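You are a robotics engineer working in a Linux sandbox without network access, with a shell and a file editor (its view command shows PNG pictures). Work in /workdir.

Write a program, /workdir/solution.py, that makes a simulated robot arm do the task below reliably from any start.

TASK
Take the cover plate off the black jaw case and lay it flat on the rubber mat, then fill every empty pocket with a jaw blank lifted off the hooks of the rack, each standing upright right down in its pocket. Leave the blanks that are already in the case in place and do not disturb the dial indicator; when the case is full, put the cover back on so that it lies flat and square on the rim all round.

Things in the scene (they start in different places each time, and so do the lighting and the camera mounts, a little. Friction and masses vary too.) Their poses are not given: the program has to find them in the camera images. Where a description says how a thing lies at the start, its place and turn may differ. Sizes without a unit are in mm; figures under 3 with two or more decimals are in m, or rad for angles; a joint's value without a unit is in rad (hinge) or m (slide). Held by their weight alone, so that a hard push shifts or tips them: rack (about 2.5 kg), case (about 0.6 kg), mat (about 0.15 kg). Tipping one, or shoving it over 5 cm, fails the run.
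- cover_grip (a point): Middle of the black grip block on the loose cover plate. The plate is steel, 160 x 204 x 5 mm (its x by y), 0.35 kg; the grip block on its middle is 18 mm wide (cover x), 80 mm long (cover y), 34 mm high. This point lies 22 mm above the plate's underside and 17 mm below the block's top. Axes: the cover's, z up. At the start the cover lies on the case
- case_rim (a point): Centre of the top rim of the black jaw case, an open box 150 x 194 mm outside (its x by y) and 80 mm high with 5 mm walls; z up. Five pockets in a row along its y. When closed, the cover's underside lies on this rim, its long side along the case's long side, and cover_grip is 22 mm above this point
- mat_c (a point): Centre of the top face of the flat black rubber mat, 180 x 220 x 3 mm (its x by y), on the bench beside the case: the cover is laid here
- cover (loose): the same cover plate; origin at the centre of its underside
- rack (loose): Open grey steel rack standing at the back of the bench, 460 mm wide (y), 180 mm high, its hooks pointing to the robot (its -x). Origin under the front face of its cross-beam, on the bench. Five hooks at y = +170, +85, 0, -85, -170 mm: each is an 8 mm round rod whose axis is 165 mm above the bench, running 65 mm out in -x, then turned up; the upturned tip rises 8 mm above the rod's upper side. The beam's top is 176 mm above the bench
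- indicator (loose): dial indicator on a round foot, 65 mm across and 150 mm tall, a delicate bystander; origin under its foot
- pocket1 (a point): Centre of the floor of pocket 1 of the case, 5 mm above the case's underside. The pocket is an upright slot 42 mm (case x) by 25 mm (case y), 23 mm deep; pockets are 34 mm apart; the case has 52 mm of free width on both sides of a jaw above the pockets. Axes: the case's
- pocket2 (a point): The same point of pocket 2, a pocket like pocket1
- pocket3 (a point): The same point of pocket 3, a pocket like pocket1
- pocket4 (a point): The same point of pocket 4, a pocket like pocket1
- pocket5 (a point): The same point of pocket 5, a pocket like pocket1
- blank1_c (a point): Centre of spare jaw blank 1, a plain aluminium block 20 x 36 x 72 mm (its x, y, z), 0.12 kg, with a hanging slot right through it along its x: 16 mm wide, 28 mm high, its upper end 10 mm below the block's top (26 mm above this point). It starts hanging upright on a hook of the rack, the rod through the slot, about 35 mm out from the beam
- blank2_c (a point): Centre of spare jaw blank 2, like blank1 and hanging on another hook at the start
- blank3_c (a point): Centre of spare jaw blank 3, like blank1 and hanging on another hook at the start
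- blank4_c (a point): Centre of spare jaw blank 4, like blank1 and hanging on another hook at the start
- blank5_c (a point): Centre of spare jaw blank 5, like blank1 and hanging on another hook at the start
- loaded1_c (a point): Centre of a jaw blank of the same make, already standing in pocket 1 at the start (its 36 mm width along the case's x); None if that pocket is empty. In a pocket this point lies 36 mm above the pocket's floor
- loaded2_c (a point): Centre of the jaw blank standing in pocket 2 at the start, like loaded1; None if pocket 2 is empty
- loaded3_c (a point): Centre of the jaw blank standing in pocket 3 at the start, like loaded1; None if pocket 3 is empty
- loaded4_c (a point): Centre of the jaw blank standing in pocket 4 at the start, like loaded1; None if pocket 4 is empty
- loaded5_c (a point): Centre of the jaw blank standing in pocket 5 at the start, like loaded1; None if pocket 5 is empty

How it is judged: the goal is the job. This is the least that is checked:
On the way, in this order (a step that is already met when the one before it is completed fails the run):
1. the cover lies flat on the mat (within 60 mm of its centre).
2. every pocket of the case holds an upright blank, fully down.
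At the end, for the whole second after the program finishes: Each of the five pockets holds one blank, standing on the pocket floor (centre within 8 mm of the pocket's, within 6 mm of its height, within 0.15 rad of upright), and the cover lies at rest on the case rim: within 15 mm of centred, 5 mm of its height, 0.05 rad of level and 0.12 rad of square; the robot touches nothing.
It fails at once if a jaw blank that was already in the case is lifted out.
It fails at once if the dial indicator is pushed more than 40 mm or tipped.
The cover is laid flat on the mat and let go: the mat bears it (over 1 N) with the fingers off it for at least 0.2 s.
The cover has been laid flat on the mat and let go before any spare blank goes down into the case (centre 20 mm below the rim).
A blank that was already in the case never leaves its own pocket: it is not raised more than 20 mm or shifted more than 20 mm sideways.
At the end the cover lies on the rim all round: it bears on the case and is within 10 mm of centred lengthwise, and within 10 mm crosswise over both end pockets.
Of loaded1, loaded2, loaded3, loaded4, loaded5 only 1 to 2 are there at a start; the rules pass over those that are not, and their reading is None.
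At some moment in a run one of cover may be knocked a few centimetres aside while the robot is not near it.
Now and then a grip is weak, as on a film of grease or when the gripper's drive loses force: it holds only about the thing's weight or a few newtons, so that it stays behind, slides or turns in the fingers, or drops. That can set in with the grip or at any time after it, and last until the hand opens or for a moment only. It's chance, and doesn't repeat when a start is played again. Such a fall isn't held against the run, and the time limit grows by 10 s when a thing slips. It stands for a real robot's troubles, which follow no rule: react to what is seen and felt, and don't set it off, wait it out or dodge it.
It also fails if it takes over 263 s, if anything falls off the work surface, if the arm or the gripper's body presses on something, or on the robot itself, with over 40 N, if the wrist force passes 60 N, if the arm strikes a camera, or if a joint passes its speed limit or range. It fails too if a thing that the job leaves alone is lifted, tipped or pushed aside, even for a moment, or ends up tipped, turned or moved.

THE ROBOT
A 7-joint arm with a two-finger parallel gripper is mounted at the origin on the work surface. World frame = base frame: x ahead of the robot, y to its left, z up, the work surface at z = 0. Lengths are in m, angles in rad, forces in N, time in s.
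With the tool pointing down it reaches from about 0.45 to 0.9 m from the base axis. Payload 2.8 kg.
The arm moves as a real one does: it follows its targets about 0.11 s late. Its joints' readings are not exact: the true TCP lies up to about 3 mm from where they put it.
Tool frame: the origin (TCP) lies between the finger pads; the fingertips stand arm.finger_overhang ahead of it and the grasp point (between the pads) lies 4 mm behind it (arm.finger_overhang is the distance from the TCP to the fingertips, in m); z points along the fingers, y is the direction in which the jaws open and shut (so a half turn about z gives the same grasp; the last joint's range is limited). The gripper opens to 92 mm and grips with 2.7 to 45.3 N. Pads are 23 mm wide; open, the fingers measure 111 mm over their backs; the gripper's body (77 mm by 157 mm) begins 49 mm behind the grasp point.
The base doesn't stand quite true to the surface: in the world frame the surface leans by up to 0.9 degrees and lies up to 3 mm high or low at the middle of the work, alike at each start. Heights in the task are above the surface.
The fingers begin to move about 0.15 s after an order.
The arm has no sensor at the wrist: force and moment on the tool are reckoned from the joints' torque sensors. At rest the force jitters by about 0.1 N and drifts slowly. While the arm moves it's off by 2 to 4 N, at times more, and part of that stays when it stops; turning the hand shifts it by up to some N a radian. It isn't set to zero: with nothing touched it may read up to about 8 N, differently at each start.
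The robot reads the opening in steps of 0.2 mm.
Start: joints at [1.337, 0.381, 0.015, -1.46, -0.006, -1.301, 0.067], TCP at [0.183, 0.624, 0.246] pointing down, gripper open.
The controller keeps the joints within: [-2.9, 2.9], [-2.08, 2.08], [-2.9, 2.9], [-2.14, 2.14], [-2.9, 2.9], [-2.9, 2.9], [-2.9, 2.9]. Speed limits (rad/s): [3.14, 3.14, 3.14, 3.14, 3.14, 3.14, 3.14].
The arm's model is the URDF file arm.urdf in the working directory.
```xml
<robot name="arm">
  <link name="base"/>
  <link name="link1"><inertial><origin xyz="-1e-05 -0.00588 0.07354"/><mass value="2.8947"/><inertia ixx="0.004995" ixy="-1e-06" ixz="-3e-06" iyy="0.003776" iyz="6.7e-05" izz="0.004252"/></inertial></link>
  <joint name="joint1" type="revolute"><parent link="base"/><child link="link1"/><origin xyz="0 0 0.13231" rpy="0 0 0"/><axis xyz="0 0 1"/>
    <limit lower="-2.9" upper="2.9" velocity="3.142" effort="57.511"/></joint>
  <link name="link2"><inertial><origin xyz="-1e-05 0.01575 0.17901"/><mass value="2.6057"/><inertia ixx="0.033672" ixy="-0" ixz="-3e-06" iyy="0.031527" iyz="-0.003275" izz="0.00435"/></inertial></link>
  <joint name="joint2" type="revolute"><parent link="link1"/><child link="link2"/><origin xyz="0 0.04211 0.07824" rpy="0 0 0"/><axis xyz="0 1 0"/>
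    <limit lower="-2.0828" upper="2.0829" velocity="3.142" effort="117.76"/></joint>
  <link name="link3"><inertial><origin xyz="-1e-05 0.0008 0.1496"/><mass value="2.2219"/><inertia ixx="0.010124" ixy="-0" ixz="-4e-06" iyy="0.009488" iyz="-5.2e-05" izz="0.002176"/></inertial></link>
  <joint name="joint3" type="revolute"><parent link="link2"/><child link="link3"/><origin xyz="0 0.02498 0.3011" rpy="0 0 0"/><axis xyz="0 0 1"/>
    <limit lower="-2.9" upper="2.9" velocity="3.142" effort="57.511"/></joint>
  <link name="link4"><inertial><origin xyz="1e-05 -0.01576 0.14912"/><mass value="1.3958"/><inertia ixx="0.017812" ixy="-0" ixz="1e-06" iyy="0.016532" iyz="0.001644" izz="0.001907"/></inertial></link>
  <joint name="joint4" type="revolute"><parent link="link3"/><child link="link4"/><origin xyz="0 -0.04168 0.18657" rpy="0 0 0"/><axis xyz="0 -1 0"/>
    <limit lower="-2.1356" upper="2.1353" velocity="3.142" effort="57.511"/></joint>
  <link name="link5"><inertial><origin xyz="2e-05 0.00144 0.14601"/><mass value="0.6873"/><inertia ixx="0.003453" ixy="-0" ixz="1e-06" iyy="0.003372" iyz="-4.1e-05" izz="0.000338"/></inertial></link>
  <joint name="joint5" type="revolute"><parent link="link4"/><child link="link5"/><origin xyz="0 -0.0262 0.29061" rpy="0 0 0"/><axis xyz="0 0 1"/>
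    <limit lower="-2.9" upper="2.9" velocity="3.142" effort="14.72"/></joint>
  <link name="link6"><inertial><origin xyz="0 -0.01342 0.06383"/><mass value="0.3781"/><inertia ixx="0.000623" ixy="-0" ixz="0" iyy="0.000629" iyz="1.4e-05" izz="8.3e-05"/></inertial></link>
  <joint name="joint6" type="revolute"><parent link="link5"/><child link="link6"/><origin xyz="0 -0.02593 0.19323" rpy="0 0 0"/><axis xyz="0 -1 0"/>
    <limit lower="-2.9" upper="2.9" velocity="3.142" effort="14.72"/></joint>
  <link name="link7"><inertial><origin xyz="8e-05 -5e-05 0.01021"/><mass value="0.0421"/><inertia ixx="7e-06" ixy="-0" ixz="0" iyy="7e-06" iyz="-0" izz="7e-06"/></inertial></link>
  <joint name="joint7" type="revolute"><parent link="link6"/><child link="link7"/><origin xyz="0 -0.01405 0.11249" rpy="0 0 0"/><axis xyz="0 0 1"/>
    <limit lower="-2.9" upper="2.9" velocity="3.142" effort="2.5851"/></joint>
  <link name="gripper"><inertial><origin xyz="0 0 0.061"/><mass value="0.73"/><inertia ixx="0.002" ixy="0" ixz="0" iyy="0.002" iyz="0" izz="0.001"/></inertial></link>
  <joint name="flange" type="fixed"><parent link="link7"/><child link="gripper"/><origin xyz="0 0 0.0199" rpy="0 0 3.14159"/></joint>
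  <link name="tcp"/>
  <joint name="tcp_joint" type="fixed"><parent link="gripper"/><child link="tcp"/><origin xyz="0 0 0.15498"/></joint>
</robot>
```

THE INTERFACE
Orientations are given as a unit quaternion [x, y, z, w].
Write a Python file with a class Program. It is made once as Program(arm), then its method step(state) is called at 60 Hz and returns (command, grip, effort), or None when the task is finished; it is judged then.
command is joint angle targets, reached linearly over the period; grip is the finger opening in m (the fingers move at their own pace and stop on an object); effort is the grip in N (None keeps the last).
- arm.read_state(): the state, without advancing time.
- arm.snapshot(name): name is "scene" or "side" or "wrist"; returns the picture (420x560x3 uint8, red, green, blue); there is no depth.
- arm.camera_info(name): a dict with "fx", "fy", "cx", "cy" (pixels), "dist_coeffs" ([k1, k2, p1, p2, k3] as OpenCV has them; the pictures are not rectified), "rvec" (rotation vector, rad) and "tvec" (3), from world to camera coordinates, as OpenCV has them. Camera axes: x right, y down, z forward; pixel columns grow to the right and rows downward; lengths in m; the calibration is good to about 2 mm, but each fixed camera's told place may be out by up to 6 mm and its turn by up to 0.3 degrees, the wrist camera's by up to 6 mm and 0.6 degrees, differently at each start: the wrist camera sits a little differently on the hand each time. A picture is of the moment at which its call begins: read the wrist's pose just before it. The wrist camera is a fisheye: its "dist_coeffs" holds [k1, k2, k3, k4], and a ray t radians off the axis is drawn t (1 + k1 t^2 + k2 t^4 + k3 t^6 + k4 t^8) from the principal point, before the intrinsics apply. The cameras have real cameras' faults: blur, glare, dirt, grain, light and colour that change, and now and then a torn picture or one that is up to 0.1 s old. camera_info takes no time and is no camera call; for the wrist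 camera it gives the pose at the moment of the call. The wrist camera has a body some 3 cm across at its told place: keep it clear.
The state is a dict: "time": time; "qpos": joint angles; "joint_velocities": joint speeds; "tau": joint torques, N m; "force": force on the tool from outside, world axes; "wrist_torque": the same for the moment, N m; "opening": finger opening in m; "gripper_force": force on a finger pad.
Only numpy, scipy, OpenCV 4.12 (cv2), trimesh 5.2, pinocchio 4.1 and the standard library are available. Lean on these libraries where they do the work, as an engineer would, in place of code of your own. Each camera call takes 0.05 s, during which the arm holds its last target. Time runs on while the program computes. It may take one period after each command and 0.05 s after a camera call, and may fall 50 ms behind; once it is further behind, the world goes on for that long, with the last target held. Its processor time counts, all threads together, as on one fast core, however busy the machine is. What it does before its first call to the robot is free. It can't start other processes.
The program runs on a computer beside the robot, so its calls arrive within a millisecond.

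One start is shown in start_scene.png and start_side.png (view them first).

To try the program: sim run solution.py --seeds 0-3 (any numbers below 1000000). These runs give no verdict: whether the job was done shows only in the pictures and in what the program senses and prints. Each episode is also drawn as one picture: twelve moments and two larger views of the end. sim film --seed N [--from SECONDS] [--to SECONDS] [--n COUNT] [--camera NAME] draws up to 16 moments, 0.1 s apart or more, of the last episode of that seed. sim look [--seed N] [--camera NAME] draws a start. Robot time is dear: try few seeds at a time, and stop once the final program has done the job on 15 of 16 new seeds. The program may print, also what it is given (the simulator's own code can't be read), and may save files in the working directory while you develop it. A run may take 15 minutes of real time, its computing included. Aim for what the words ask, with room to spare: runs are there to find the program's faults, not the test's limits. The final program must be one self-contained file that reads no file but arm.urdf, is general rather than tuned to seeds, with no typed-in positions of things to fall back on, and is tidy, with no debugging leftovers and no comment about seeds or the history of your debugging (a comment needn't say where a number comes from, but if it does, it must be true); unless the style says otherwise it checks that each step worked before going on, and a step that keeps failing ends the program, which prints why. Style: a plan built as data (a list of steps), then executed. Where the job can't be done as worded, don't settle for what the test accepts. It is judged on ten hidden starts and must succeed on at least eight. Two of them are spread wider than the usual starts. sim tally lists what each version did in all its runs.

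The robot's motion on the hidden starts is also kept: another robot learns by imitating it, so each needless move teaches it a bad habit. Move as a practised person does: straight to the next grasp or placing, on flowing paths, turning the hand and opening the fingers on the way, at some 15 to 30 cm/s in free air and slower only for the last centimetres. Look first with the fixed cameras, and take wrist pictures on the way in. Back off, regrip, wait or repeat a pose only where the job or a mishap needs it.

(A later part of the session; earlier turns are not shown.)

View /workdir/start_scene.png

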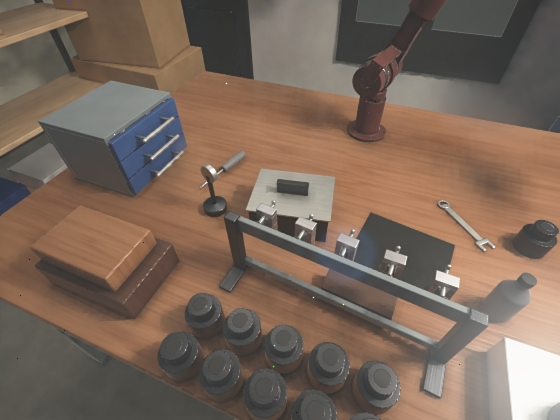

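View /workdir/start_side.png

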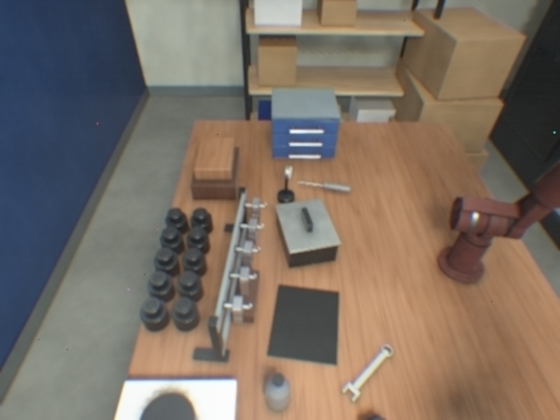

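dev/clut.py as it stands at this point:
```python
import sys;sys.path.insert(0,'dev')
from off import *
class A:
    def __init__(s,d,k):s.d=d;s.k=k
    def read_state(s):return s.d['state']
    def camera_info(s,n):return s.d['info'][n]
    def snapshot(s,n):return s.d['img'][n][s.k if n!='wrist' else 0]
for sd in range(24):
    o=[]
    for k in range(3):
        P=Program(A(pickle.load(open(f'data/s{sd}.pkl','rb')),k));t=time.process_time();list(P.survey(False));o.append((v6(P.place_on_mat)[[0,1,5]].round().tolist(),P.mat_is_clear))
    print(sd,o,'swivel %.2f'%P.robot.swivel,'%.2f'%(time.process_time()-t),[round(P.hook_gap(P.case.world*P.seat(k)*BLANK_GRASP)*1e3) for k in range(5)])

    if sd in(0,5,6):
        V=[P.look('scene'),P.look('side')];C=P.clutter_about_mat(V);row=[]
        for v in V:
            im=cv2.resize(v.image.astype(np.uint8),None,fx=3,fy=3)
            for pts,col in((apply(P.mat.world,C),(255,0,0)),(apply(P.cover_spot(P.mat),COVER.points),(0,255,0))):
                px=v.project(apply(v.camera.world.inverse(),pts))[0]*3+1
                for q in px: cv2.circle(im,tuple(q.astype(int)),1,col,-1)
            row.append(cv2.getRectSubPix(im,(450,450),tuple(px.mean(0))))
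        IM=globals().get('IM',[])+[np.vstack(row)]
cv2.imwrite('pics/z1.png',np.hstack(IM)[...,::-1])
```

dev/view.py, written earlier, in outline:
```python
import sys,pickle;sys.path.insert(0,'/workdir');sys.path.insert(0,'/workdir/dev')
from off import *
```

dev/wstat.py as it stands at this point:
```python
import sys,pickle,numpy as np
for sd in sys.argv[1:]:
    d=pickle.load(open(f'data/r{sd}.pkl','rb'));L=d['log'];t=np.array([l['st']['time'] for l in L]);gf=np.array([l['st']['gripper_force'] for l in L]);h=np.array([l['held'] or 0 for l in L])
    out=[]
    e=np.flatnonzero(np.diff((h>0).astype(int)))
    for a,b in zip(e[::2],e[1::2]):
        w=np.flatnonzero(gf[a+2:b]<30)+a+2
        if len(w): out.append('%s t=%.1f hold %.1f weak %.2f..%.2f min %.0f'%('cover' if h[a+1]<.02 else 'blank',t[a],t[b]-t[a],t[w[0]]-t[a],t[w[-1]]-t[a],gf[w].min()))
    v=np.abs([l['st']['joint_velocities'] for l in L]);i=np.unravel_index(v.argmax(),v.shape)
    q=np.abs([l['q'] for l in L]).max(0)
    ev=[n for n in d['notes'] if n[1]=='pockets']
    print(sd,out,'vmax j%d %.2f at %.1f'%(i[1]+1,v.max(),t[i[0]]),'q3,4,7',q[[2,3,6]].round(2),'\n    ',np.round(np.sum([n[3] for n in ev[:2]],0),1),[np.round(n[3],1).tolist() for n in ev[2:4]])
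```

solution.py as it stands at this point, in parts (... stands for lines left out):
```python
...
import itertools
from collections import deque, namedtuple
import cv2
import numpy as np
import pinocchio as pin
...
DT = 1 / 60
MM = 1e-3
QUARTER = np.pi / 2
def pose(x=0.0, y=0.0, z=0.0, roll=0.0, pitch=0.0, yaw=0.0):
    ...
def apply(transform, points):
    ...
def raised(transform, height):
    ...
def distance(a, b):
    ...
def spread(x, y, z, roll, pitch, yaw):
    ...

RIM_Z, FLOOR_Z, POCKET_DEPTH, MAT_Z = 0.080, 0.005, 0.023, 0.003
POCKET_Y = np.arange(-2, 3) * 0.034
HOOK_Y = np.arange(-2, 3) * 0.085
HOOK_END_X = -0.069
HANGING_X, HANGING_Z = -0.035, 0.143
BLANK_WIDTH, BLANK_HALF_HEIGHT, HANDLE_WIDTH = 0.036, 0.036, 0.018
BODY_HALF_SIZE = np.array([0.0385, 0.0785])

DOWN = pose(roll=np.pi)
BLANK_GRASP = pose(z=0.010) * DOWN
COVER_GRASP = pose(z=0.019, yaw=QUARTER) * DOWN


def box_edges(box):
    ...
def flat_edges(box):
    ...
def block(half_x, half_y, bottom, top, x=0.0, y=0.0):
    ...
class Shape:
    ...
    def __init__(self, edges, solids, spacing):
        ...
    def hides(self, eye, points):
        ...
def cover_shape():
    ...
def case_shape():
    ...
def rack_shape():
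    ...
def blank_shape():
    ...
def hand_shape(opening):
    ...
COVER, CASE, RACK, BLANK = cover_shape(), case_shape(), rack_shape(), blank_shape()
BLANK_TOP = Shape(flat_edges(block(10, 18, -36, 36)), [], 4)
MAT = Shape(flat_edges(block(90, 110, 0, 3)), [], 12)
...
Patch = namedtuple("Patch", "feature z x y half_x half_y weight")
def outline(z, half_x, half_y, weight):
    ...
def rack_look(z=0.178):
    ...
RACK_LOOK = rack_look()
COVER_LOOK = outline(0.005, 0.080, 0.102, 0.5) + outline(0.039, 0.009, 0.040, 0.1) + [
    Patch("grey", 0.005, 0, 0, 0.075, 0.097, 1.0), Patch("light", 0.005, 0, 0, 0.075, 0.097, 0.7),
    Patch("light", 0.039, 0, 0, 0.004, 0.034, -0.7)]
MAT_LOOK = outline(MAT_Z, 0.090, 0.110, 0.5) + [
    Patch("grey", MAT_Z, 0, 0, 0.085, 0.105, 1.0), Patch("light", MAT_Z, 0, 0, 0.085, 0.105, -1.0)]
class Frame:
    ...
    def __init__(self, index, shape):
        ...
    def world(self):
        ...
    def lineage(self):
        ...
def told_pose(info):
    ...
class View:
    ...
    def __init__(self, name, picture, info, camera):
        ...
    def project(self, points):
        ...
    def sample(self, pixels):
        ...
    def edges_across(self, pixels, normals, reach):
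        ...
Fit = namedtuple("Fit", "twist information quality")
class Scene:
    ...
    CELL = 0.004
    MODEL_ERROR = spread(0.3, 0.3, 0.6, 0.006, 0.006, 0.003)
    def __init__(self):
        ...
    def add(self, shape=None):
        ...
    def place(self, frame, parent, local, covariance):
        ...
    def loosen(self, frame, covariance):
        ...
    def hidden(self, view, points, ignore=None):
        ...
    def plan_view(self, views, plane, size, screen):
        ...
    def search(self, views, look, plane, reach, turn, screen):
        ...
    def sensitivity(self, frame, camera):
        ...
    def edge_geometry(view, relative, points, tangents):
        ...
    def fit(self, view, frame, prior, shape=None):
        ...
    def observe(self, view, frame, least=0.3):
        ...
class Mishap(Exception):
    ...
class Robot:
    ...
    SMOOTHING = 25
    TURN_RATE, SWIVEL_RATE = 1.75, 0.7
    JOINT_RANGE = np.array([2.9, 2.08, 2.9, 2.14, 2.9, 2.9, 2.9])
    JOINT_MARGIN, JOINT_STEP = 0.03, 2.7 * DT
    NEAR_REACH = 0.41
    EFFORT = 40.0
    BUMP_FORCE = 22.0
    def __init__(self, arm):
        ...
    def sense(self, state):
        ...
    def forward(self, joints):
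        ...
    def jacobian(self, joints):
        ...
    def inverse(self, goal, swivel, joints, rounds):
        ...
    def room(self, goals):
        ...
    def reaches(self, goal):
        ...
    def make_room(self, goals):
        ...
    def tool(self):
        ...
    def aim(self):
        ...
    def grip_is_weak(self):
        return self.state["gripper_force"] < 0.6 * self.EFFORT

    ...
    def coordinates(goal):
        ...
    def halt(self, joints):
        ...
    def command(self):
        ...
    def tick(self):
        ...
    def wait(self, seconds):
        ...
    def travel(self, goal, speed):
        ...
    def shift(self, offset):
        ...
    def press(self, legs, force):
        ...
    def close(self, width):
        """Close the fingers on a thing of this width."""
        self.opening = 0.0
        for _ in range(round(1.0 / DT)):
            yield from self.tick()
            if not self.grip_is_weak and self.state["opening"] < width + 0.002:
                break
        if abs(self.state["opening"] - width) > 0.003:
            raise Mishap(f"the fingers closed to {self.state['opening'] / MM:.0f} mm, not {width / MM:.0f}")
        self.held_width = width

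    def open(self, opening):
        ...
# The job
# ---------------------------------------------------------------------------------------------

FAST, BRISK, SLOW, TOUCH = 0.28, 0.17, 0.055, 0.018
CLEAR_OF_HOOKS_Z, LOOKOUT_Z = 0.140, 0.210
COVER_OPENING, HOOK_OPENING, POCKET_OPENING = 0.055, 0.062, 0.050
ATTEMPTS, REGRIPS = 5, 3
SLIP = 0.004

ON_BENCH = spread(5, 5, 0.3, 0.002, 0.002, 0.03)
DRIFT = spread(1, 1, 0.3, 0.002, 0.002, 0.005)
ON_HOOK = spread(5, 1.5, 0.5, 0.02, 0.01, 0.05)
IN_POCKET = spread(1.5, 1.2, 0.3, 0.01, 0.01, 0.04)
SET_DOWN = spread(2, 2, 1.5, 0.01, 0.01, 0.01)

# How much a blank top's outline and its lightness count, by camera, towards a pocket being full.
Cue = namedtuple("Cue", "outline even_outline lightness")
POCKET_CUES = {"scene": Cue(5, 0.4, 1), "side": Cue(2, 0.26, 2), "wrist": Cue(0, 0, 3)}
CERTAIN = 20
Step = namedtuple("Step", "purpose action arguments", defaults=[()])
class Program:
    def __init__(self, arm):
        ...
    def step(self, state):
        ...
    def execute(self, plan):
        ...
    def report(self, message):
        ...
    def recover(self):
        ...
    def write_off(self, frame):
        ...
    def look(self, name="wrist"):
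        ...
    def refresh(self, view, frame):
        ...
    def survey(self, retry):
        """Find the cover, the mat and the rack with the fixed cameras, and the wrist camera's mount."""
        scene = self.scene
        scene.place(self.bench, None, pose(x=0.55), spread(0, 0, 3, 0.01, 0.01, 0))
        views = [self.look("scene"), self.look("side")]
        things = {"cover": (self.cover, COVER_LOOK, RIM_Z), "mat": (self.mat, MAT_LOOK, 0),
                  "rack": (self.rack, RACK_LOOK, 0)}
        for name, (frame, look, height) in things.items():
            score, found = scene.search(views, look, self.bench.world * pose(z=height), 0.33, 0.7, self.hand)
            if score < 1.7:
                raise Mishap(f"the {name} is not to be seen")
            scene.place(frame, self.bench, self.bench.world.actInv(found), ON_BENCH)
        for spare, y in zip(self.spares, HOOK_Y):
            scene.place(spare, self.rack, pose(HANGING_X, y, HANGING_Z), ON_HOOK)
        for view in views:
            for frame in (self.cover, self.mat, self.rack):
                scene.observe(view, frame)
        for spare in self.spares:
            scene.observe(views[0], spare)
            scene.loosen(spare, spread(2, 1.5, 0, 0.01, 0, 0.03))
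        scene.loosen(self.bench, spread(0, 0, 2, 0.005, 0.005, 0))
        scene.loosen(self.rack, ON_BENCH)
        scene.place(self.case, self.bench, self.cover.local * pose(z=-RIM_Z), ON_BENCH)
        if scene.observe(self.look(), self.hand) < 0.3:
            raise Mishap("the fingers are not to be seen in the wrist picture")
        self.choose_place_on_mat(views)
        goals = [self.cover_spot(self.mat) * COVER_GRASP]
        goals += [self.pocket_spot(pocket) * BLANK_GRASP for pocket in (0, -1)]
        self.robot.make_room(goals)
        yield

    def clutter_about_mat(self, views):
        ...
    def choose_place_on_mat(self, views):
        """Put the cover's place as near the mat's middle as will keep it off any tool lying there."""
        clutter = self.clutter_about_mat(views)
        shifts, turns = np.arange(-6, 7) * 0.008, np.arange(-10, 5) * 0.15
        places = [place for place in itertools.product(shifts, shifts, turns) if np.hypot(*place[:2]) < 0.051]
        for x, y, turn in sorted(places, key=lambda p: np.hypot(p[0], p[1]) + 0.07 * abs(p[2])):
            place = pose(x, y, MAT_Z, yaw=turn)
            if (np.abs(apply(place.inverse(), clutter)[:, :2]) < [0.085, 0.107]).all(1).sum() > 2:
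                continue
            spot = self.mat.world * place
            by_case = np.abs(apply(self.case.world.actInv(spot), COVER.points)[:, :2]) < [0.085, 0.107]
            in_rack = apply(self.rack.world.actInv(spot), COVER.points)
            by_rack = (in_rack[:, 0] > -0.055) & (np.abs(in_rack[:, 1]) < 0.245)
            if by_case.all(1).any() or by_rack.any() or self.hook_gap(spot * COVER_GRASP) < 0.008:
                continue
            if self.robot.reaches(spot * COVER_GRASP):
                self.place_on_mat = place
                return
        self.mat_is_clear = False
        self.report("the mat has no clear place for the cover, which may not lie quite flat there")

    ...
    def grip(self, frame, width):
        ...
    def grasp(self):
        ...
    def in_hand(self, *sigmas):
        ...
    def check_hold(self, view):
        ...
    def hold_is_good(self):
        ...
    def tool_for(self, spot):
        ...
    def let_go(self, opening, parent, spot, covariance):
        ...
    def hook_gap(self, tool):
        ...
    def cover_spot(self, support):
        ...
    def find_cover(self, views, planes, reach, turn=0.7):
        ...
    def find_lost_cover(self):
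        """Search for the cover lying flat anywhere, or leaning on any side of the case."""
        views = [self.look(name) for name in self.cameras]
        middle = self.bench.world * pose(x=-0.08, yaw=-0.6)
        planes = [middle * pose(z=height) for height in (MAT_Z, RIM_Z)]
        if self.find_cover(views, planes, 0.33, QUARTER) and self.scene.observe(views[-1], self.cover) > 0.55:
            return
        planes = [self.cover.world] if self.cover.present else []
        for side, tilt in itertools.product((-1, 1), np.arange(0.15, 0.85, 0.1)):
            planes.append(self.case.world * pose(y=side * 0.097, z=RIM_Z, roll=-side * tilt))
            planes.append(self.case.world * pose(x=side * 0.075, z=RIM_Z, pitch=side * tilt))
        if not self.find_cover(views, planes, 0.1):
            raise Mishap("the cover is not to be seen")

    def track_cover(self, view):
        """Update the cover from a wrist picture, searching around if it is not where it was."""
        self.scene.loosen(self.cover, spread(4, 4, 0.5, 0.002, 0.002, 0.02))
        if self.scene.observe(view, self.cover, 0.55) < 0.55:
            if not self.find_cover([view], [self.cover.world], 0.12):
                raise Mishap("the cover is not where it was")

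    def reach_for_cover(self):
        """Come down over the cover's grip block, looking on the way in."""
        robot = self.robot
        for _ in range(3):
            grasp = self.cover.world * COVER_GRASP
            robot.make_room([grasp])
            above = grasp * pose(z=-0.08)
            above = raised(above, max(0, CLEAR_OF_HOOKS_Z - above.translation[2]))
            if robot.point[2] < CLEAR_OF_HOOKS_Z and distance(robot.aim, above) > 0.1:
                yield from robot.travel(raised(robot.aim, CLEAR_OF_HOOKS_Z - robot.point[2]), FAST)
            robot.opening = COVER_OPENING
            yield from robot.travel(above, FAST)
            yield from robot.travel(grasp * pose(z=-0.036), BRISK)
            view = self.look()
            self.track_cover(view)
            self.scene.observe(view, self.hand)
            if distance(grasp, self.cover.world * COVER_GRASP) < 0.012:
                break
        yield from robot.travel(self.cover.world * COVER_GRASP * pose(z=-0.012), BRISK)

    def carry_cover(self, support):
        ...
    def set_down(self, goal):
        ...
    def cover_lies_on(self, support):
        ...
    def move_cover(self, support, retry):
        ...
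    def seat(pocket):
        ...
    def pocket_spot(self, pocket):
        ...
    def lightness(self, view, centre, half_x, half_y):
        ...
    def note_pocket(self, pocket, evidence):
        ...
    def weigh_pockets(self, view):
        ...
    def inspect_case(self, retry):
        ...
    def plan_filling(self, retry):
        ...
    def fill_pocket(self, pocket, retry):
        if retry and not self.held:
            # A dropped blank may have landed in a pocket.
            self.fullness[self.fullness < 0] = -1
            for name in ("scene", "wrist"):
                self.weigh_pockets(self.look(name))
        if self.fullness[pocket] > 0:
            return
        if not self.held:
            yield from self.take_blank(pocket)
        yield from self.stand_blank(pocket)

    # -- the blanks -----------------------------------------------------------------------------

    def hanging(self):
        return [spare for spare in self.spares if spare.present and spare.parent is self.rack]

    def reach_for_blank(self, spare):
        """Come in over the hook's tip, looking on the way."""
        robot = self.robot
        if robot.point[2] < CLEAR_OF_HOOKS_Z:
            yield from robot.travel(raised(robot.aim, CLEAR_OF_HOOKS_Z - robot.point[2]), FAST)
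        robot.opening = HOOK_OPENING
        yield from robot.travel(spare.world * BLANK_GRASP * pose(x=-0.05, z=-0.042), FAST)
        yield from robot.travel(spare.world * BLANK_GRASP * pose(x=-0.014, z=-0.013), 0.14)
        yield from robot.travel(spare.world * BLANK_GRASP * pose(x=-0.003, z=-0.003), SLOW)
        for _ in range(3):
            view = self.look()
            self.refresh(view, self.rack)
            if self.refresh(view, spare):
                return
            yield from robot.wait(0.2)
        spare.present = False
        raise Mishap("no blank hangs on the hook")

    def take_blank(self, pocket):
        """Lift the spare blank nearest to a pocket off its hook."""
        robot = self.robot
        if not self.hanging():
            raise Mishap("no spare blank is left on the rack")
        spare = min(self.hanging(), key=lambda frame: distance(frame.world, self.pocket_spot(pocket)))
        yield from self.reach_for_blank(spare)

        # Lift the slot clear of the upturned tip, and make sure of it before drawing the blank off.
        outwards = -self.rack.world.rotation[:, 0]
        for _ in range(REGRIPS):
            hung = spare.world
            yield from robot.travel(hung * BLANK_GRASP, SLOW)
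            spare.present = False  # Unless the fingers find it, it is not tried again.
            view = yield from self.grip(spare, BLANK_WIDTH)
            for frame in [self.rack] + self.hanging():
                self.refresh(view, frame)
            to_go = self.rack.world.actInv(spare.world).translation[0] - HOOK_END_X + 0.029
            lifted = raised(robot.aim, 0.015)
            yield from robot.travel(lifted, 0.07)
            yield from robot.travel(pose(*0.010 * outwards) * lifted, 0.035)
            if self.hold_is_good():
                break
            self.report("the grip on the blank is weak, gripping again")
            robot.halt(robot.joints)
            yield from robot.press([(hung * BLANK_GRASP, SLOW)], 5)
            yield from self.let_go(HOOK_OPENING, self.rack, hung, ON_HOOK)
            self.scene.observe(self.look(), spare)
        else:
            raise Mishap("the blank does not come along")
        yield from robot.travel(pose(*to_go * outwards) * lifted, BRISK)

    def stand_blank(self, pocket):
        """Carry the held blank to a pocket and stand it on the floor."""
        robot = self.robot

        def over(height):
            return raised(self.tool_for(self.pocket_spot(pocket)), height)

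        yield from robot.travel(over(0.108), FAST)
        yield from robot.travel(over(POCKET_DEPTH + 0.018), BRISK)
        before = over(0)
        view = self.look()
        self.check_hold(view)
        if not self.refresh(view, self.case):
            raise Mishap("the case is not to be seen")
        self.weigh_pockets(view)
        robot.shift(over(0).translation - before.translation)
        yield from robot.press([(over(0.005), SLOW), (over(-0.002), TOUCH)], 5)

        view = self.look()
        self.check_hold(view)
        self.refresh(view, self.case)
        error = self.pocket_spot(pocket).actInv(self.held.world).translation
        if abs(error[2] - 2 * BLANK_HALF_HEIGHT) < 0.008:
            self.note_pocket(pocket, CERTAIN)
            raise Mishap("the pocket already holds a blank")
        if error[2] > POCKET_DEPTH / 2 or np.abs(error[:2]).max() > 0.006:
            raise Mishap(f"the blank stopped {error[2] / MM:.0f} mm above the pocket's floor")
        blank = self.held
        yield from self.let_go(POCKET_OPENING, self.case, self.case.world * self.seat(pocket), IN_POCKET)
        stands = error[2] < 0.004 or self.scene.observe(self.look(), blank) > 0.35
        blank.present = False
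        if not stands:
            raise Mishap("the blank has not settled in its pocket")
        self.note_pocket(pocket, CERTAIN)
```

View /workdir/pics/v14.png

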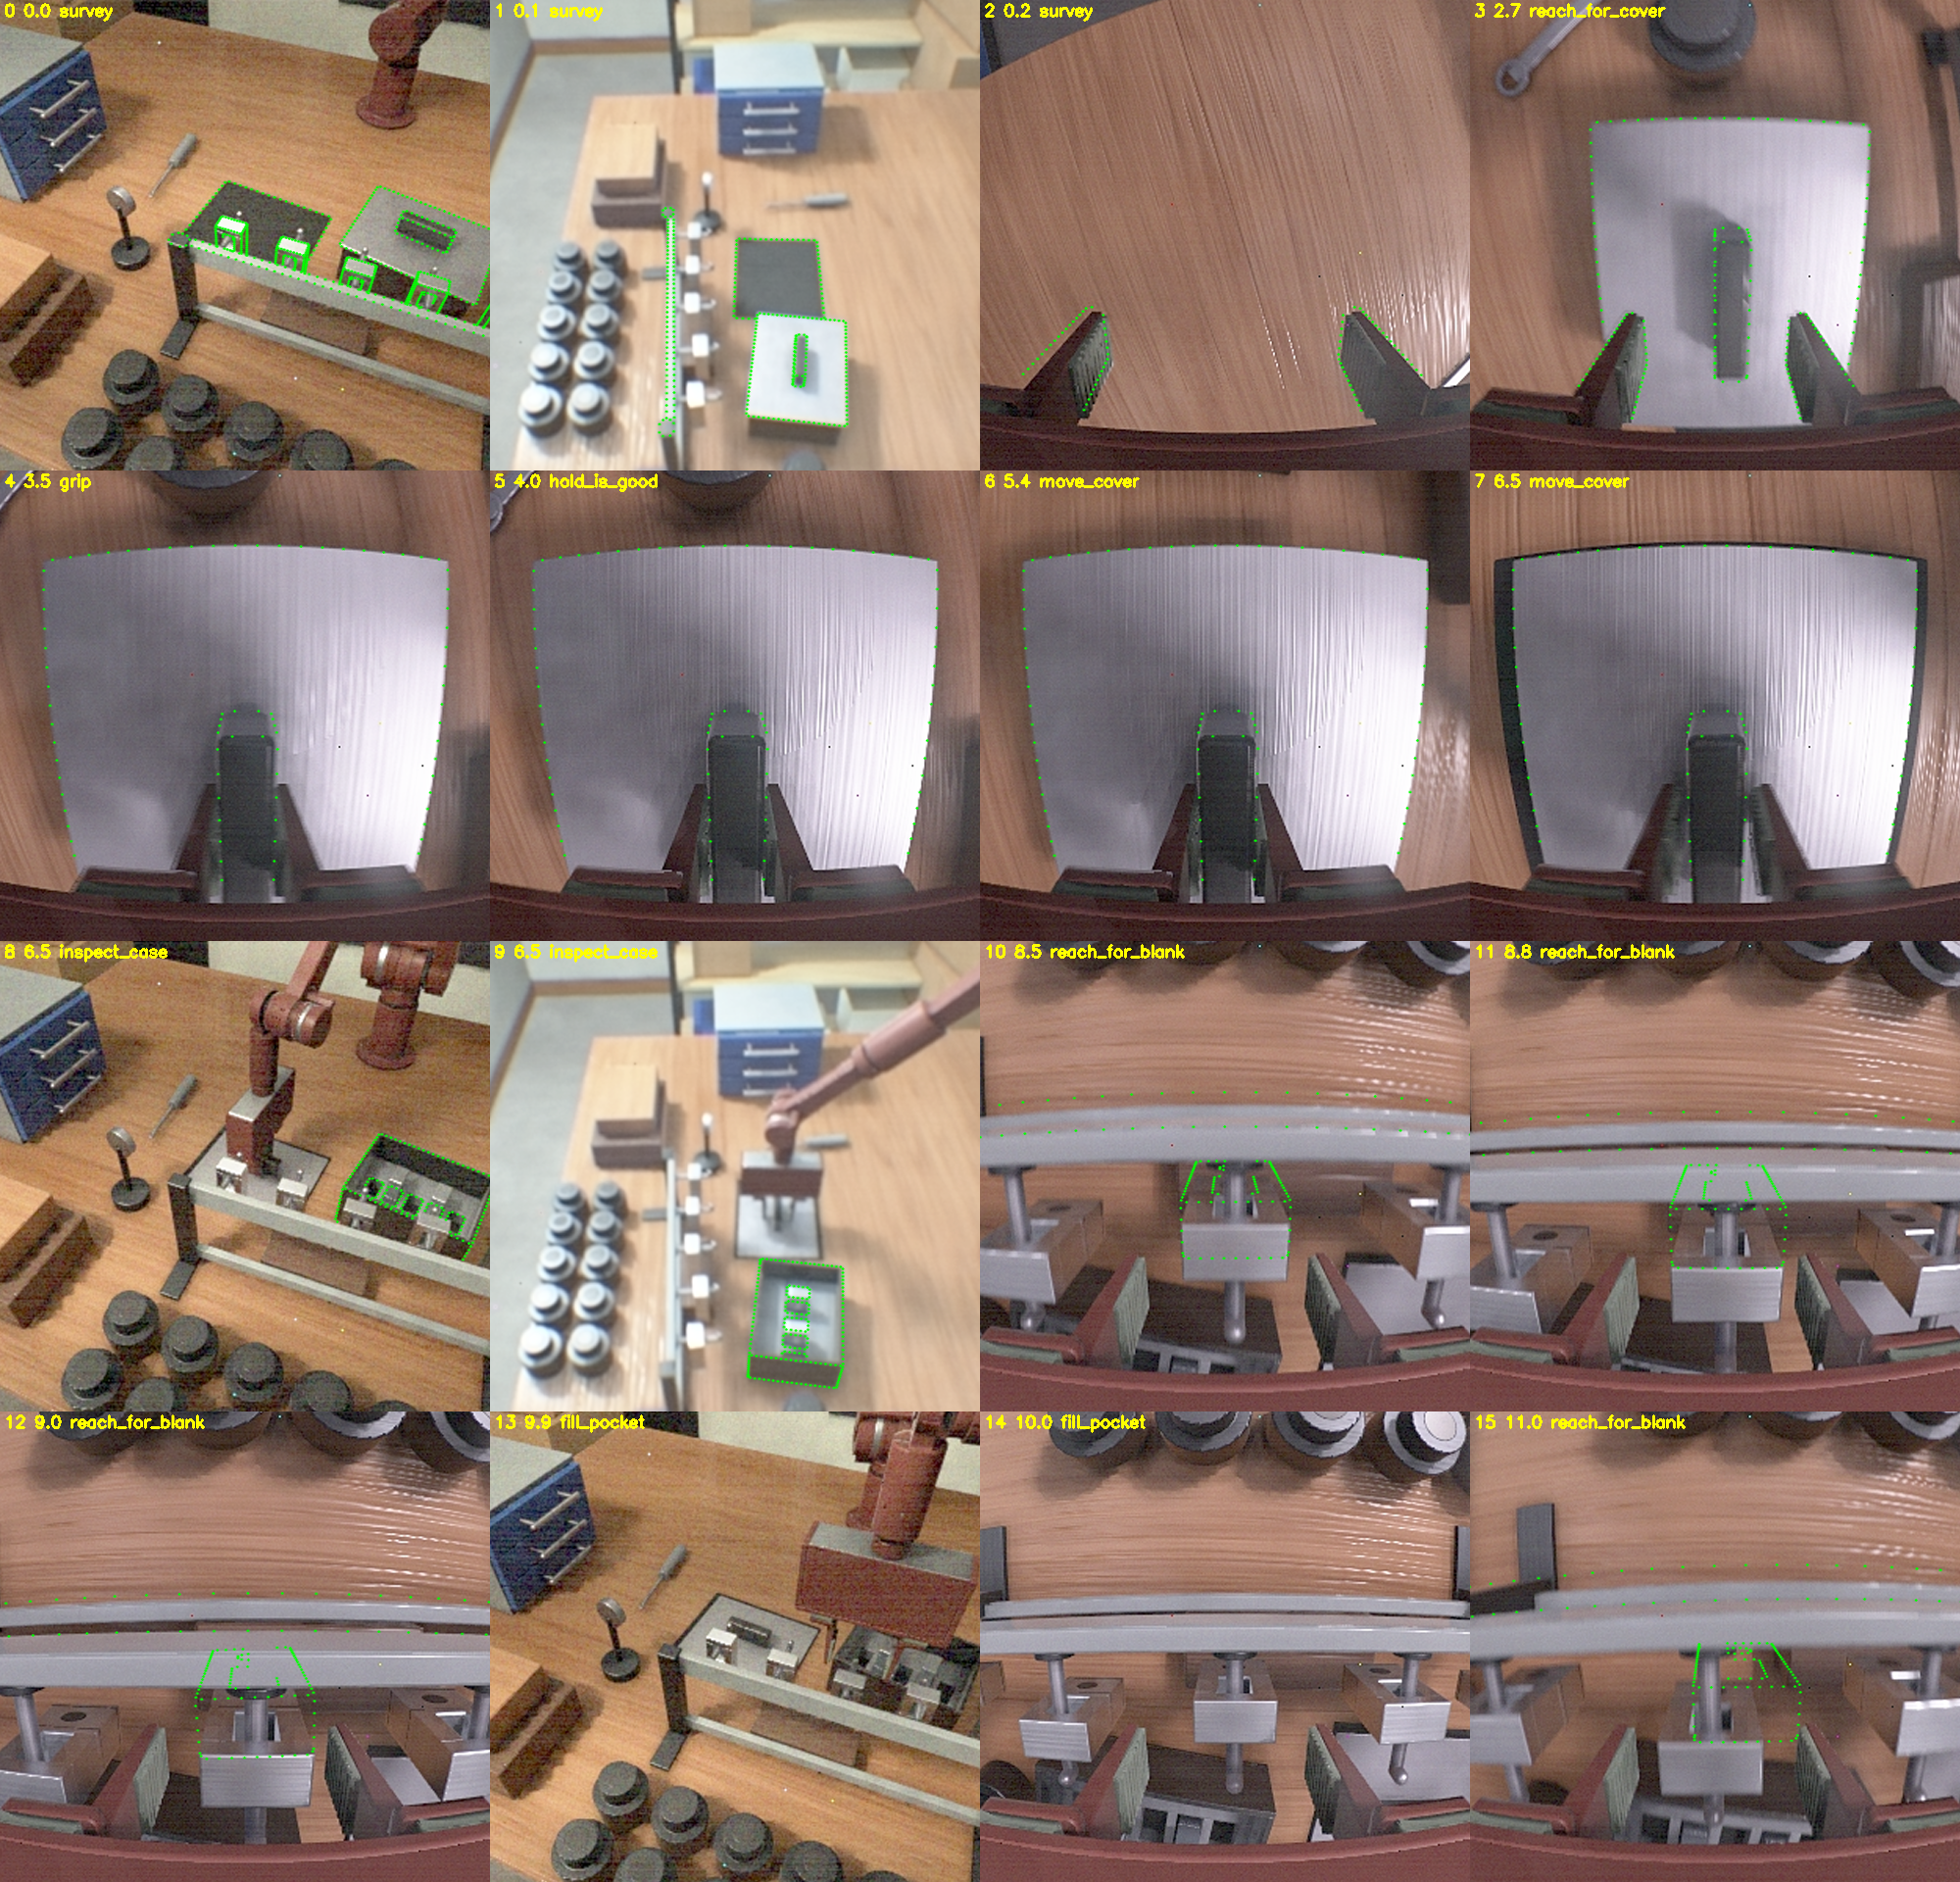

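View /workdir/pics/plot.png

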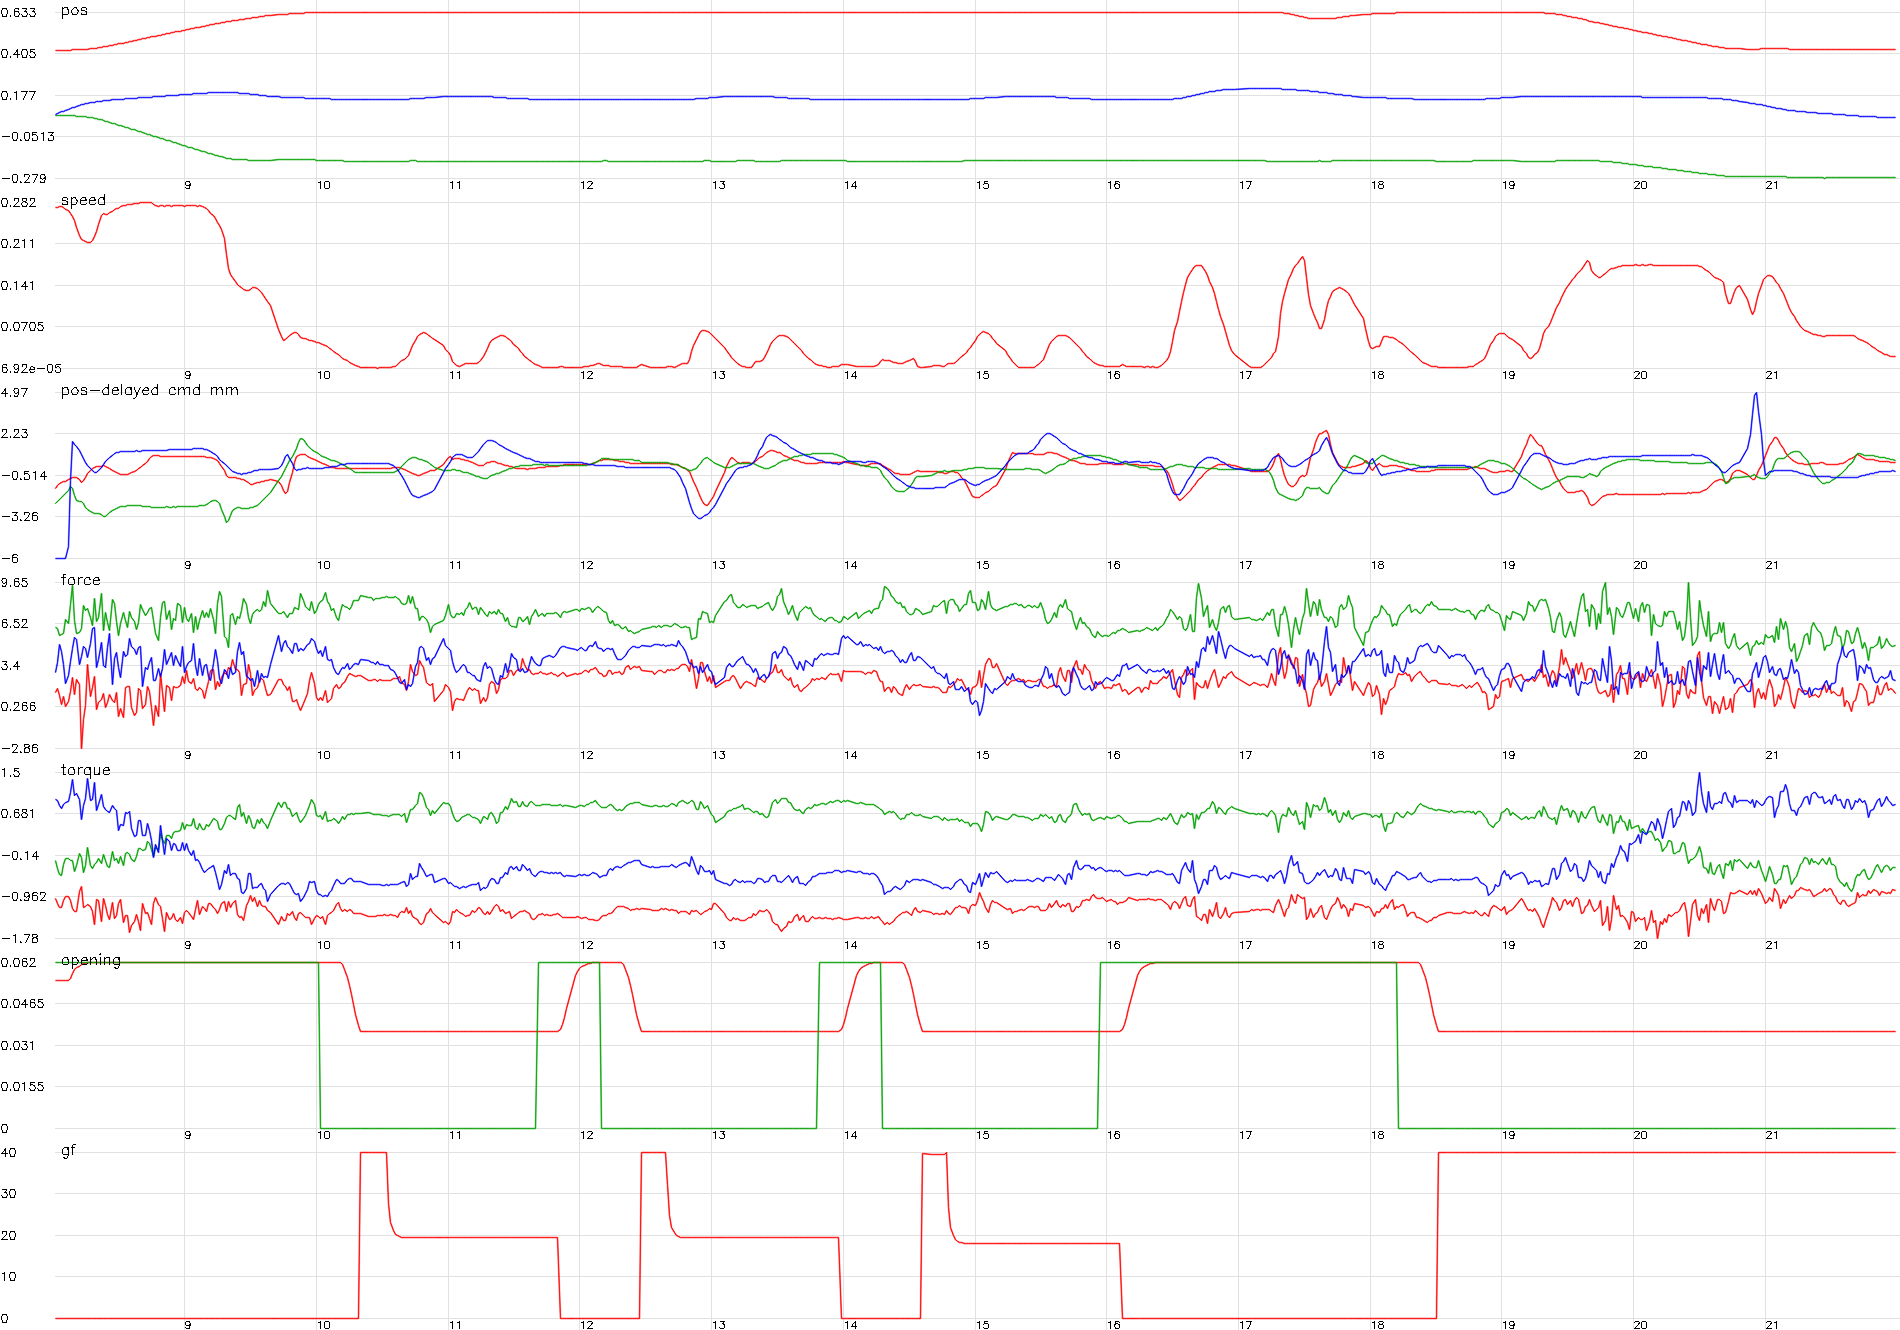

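```bash
cd /workdir; python3 - <<'E'
s=open('solution.py').read()
def rep(a,b):
    global s
    assert s.count(a)>=1,a
    s=s.replace(a,b)
rep('''        for _ in range(3):
            view = self.look()
            self.refresh(view, self.rack)
            if self.refresh(view, spare):
                return
            yield from robot.wait(0.2)
''','''        for _ in range(3):
            self.scene.loosen(self.rack, DRIFT)
            if self.scene.observe(self.look(), spare, BLANK_SEEN) >= BLANK_SEEN:
                return
            self.scene.loosen(spare, spread(6, 3, 0, 0, 0, 0.03))
            yield from robot.wait(0.2)
''')
rep('''            for frame in [self.rack] + self.hanging():
                self.refresh(view, frame)
''','''            for neighbour in self.hanging():
                self.scene.observe(view, neighbour, BLANK_SEEN)
''')
rep("SLIP = 0.004\n","SLIP = 0.004\nBLANK_SEEN, COVER_SEEN = 0.37, 0.55\n")
rep("self.cover) > 0.55","self.cover) >= COVER_SEEN")
rep("self.scene.observe(view, self.cover, 0.55) < 0.55","self.scene.observe(view, self.cover, COVER_SEEN) < COVER_SEEN")
rep("self.scene.observe(self.look(), blank) > 0.35","self.scene.observe(self.look(), blank) >= BLANK_SEEN")
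rep("< 0.6 * self.EFFORT","< self.EFFORT / 3")
rep('if not self.grip_is_weak and self.state["opening"]','if self.state["gripper_force"] > 5 and self.state["opening"]')
rep("ON_HOOK = spread(5, 1.5, 0.5, 0.02, 0.01, 0.05)","ON_HOOK = spread(5, 1.5, 0.3, 0.003, 0.003, 0.05)")
rep("scene.loosen(spare, spread(2, 1.5, 0, 0.01, 0, 0.03))","scene.loosen(spare, spread(2, 1.5, 0, 0, 0, 0.04))")
i=s.index("        shifts, turns = np.arange");j=s.index("            spot = self.mat.world * place")
s=s[:i]+'''        shifts, turns = np.arange(-9, 10) * 0.006, np.arange(-10, 5) * 0.15
        places = [place for place in itertools.product(shifts, shifts, turns) if np.hypot(*place[:2]) < 0.053]
        places.sort(key=lambda place: np.hypot(*place[:2]) + 0.07 * abs(place[2]))
        for margin, (x, y, turn) in itertools.product((0.005, 0.002), places):
            place = pose(x, y, MAT_Z, yaw=turn)
            if (np.abs(apply(place.inverse(), clutter)[:, :2]) < COVER_HALF_SIZE + margin).all(1).sum() > 2:
                continue
'''+s[j:]
rep("BODY_HALF_SIZE = np.array([0.0385, 0.0785])","BODY_HALF_SIZE = np.array([0.0385, 0.0785])\nCOVER_HALF_SIZE = np.array([0.080, 0.102])")
open('solution.py','w').write(s)
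E
python3 dev/clut.py | cut -c1-120 | grep -v '(\[0.0, 0.0, 0.0\], True), (\[0.0, 0.0, 0.0\], True), (\[0.0, 0.0, 0.0\], True)'; python3 dev/plot.py data/r10.pkl 0 10
cat > dev/t5.py <<'E'
import sys;sys.path.insert(0,'dev')
from view import *
for sd in (1,2,3,4,5,6,7,8,9,10,11,12,13,14,15):
    d=pickle.load(open(f'data/r{sd}.pkl','rb'));o=[]
    i=[i for i,p in enumerate(d['pics']) if p['name'] in('reach_for_blank','take_blank')][0]
    F=[F for F in d['fits'] if F['pic']==i];S,fr,v=rebuild(d,F[0]);b=fr[F[1]['name']];base=b.local.copy();rng=np.random.default_rng(0)
    r0=S.fit(v,b,spread(6,6,2,.01,.01,.06));tr=base*pin.exp6(r0.twist);res=[]
    for k in range(20):
        b.local=tr*pose(*rng.normal(size=2)*.006,rng.normal()*.002,yaw=rng.normal()*.05);r=S.fit(v,b,spread(6,6,2,.01,.01,.06));res.append((distance(b.local*pin.exp6(r.twist),tr)*1e3,r.quality))
    res=np.array(res);bad=res[:,0]>2.5;print(sd,r0.twist[:3]*1e3,'%.2f'%r0.quality,'bad',bad.sum(),np.round(res[bad]*[1,100]).tolist(),'good q min %.2f'%res[~bad,1].min())
E
python3 dev/t5.py
```

View /workdir/pics/plot.png

```text
0 [([-18.0, 30.0, 0.0], True), ([-18.0, 30.0, 0.0], True), ([-18.0, 30.0, 0.0], True)] swivel 0.02 1.17 [8, 19, 19, 21, 
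5 [([42.0, 30.0, 34.0], True), ([36.0, 36.0, 34.0], True), ([36.0, 36.0, 34.0], True)] swivel 0.02 1.05 [43, 50, 50, 53,
6 [([-12.0, 18.0, -17.0], True), ([-12.0, 18.0, -17.0], True), ([-12.0, 18.0, -17.0], True)] swivel 0.02 0.92 [14, 14, 2
19 [([-6.0, 0.0, 0.0], True), ([-6.0, 0.0, 0.0], True), ([-6.0, 0.0, 0.0], True)] swivel -0.28 1.05 [10, 13, 16, 16, 21]
1 [-3.6 -2.3  0.7] 0.37 bad 3 [[18.0, 16.0], [26.0, 30.0], [3.0, 37.0]] good q min 0.37
2 [-5.4 -6.5  0.7] 0.55 bad 0 [] good q min 0.47
3 [-1.8 -2.2  0.3] 0.44 bad 3 [[3.0, 42.0], [28.0, 26.0], [20.0, 18.0]] good q min 0.40
4 [ 0.7 -2.4 -0.1] 0.41 bad 5 [[4.0, 39.0], [29.0, 21.0], [3.0, 37.0], [4.0, 40.0], [3.0, 38.0]] good q min 0.38
5 [-2.4 -4.4  0.9] 0.53 bad 9 [[19.0, 23.0], [24.0, 28.0], [25.0, 28.0], [20.0, 28.0], [25.0, 30.0], [16.0, 20.0], [20.0, 28.0], [23.0, 26.0], [19.0, 26.0]] good q min 0.46
6 [-2.7 -4.5  0.2] 0.39 bad 5 [[20.0, 26.0], [19.0, 25.0], [3.0, 36.0], [19.0, 27.0], [20.0, 27.0]] good q min 0.35
7 [-0.7 -3.   0.3] 0.45 bad 2 [[17.0, 22.0], [3.0, 42.0]] good q min 0.40
8 [-3.2  0.6 -1. ] 0.43 bad 9 [[3.0, 47.0], [3.0, 48.0], [3.0, 48.0], [17.0, 17.0], [3.0, 48.0], [24.0, 19.0], [3.0, 42.0], [3.0, 48.0], [3.0, 45.0]] good q min 0.39
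9 [ 0.  -5.3  2.5] 0.63 bad 1 [[15.0, 19.0]] good q min 0.52
10 [-2.4 -6.2  0.6] 0.52 bad 3 [[22.0, 23.0], [27.0, 19.0], [19.0, 15.0]] good q min 0.46
11 [-3.   2.   2.8] 0.67 bad 3 [[25.0, 28.0], [24.0, 27.0], [16.0, 28.0]] good q min 0.56
12 [-4.  -4.   1.8] 0.47 bad 4 [[14.0, 20.0], [16.0, 21.0], [25.0, 18.0], [7.0, 22.0]] good q min 0.41
13 [ 0.6 -2.3  2.7] 0.53 bad 6 [[21.0, 23.0], [22.0, 24.0], [23.0, 32.0], [14.0, 22.0], [22.0, 24.0], [23.0, 23.0]] good q min 0.46
14 [-1.7 -3.  -0. ] 0.56 bad 2 [[13.0, 29.0], [14.0, 28.0]] good q min 0.49
15 [-0.7 -2.3 -0.1] 0.47 bad 4 [[27.0, 29.0], [25.0, 33.0], [3.0, 44.0], [24.0, 23.0]] good q min 0.41
```

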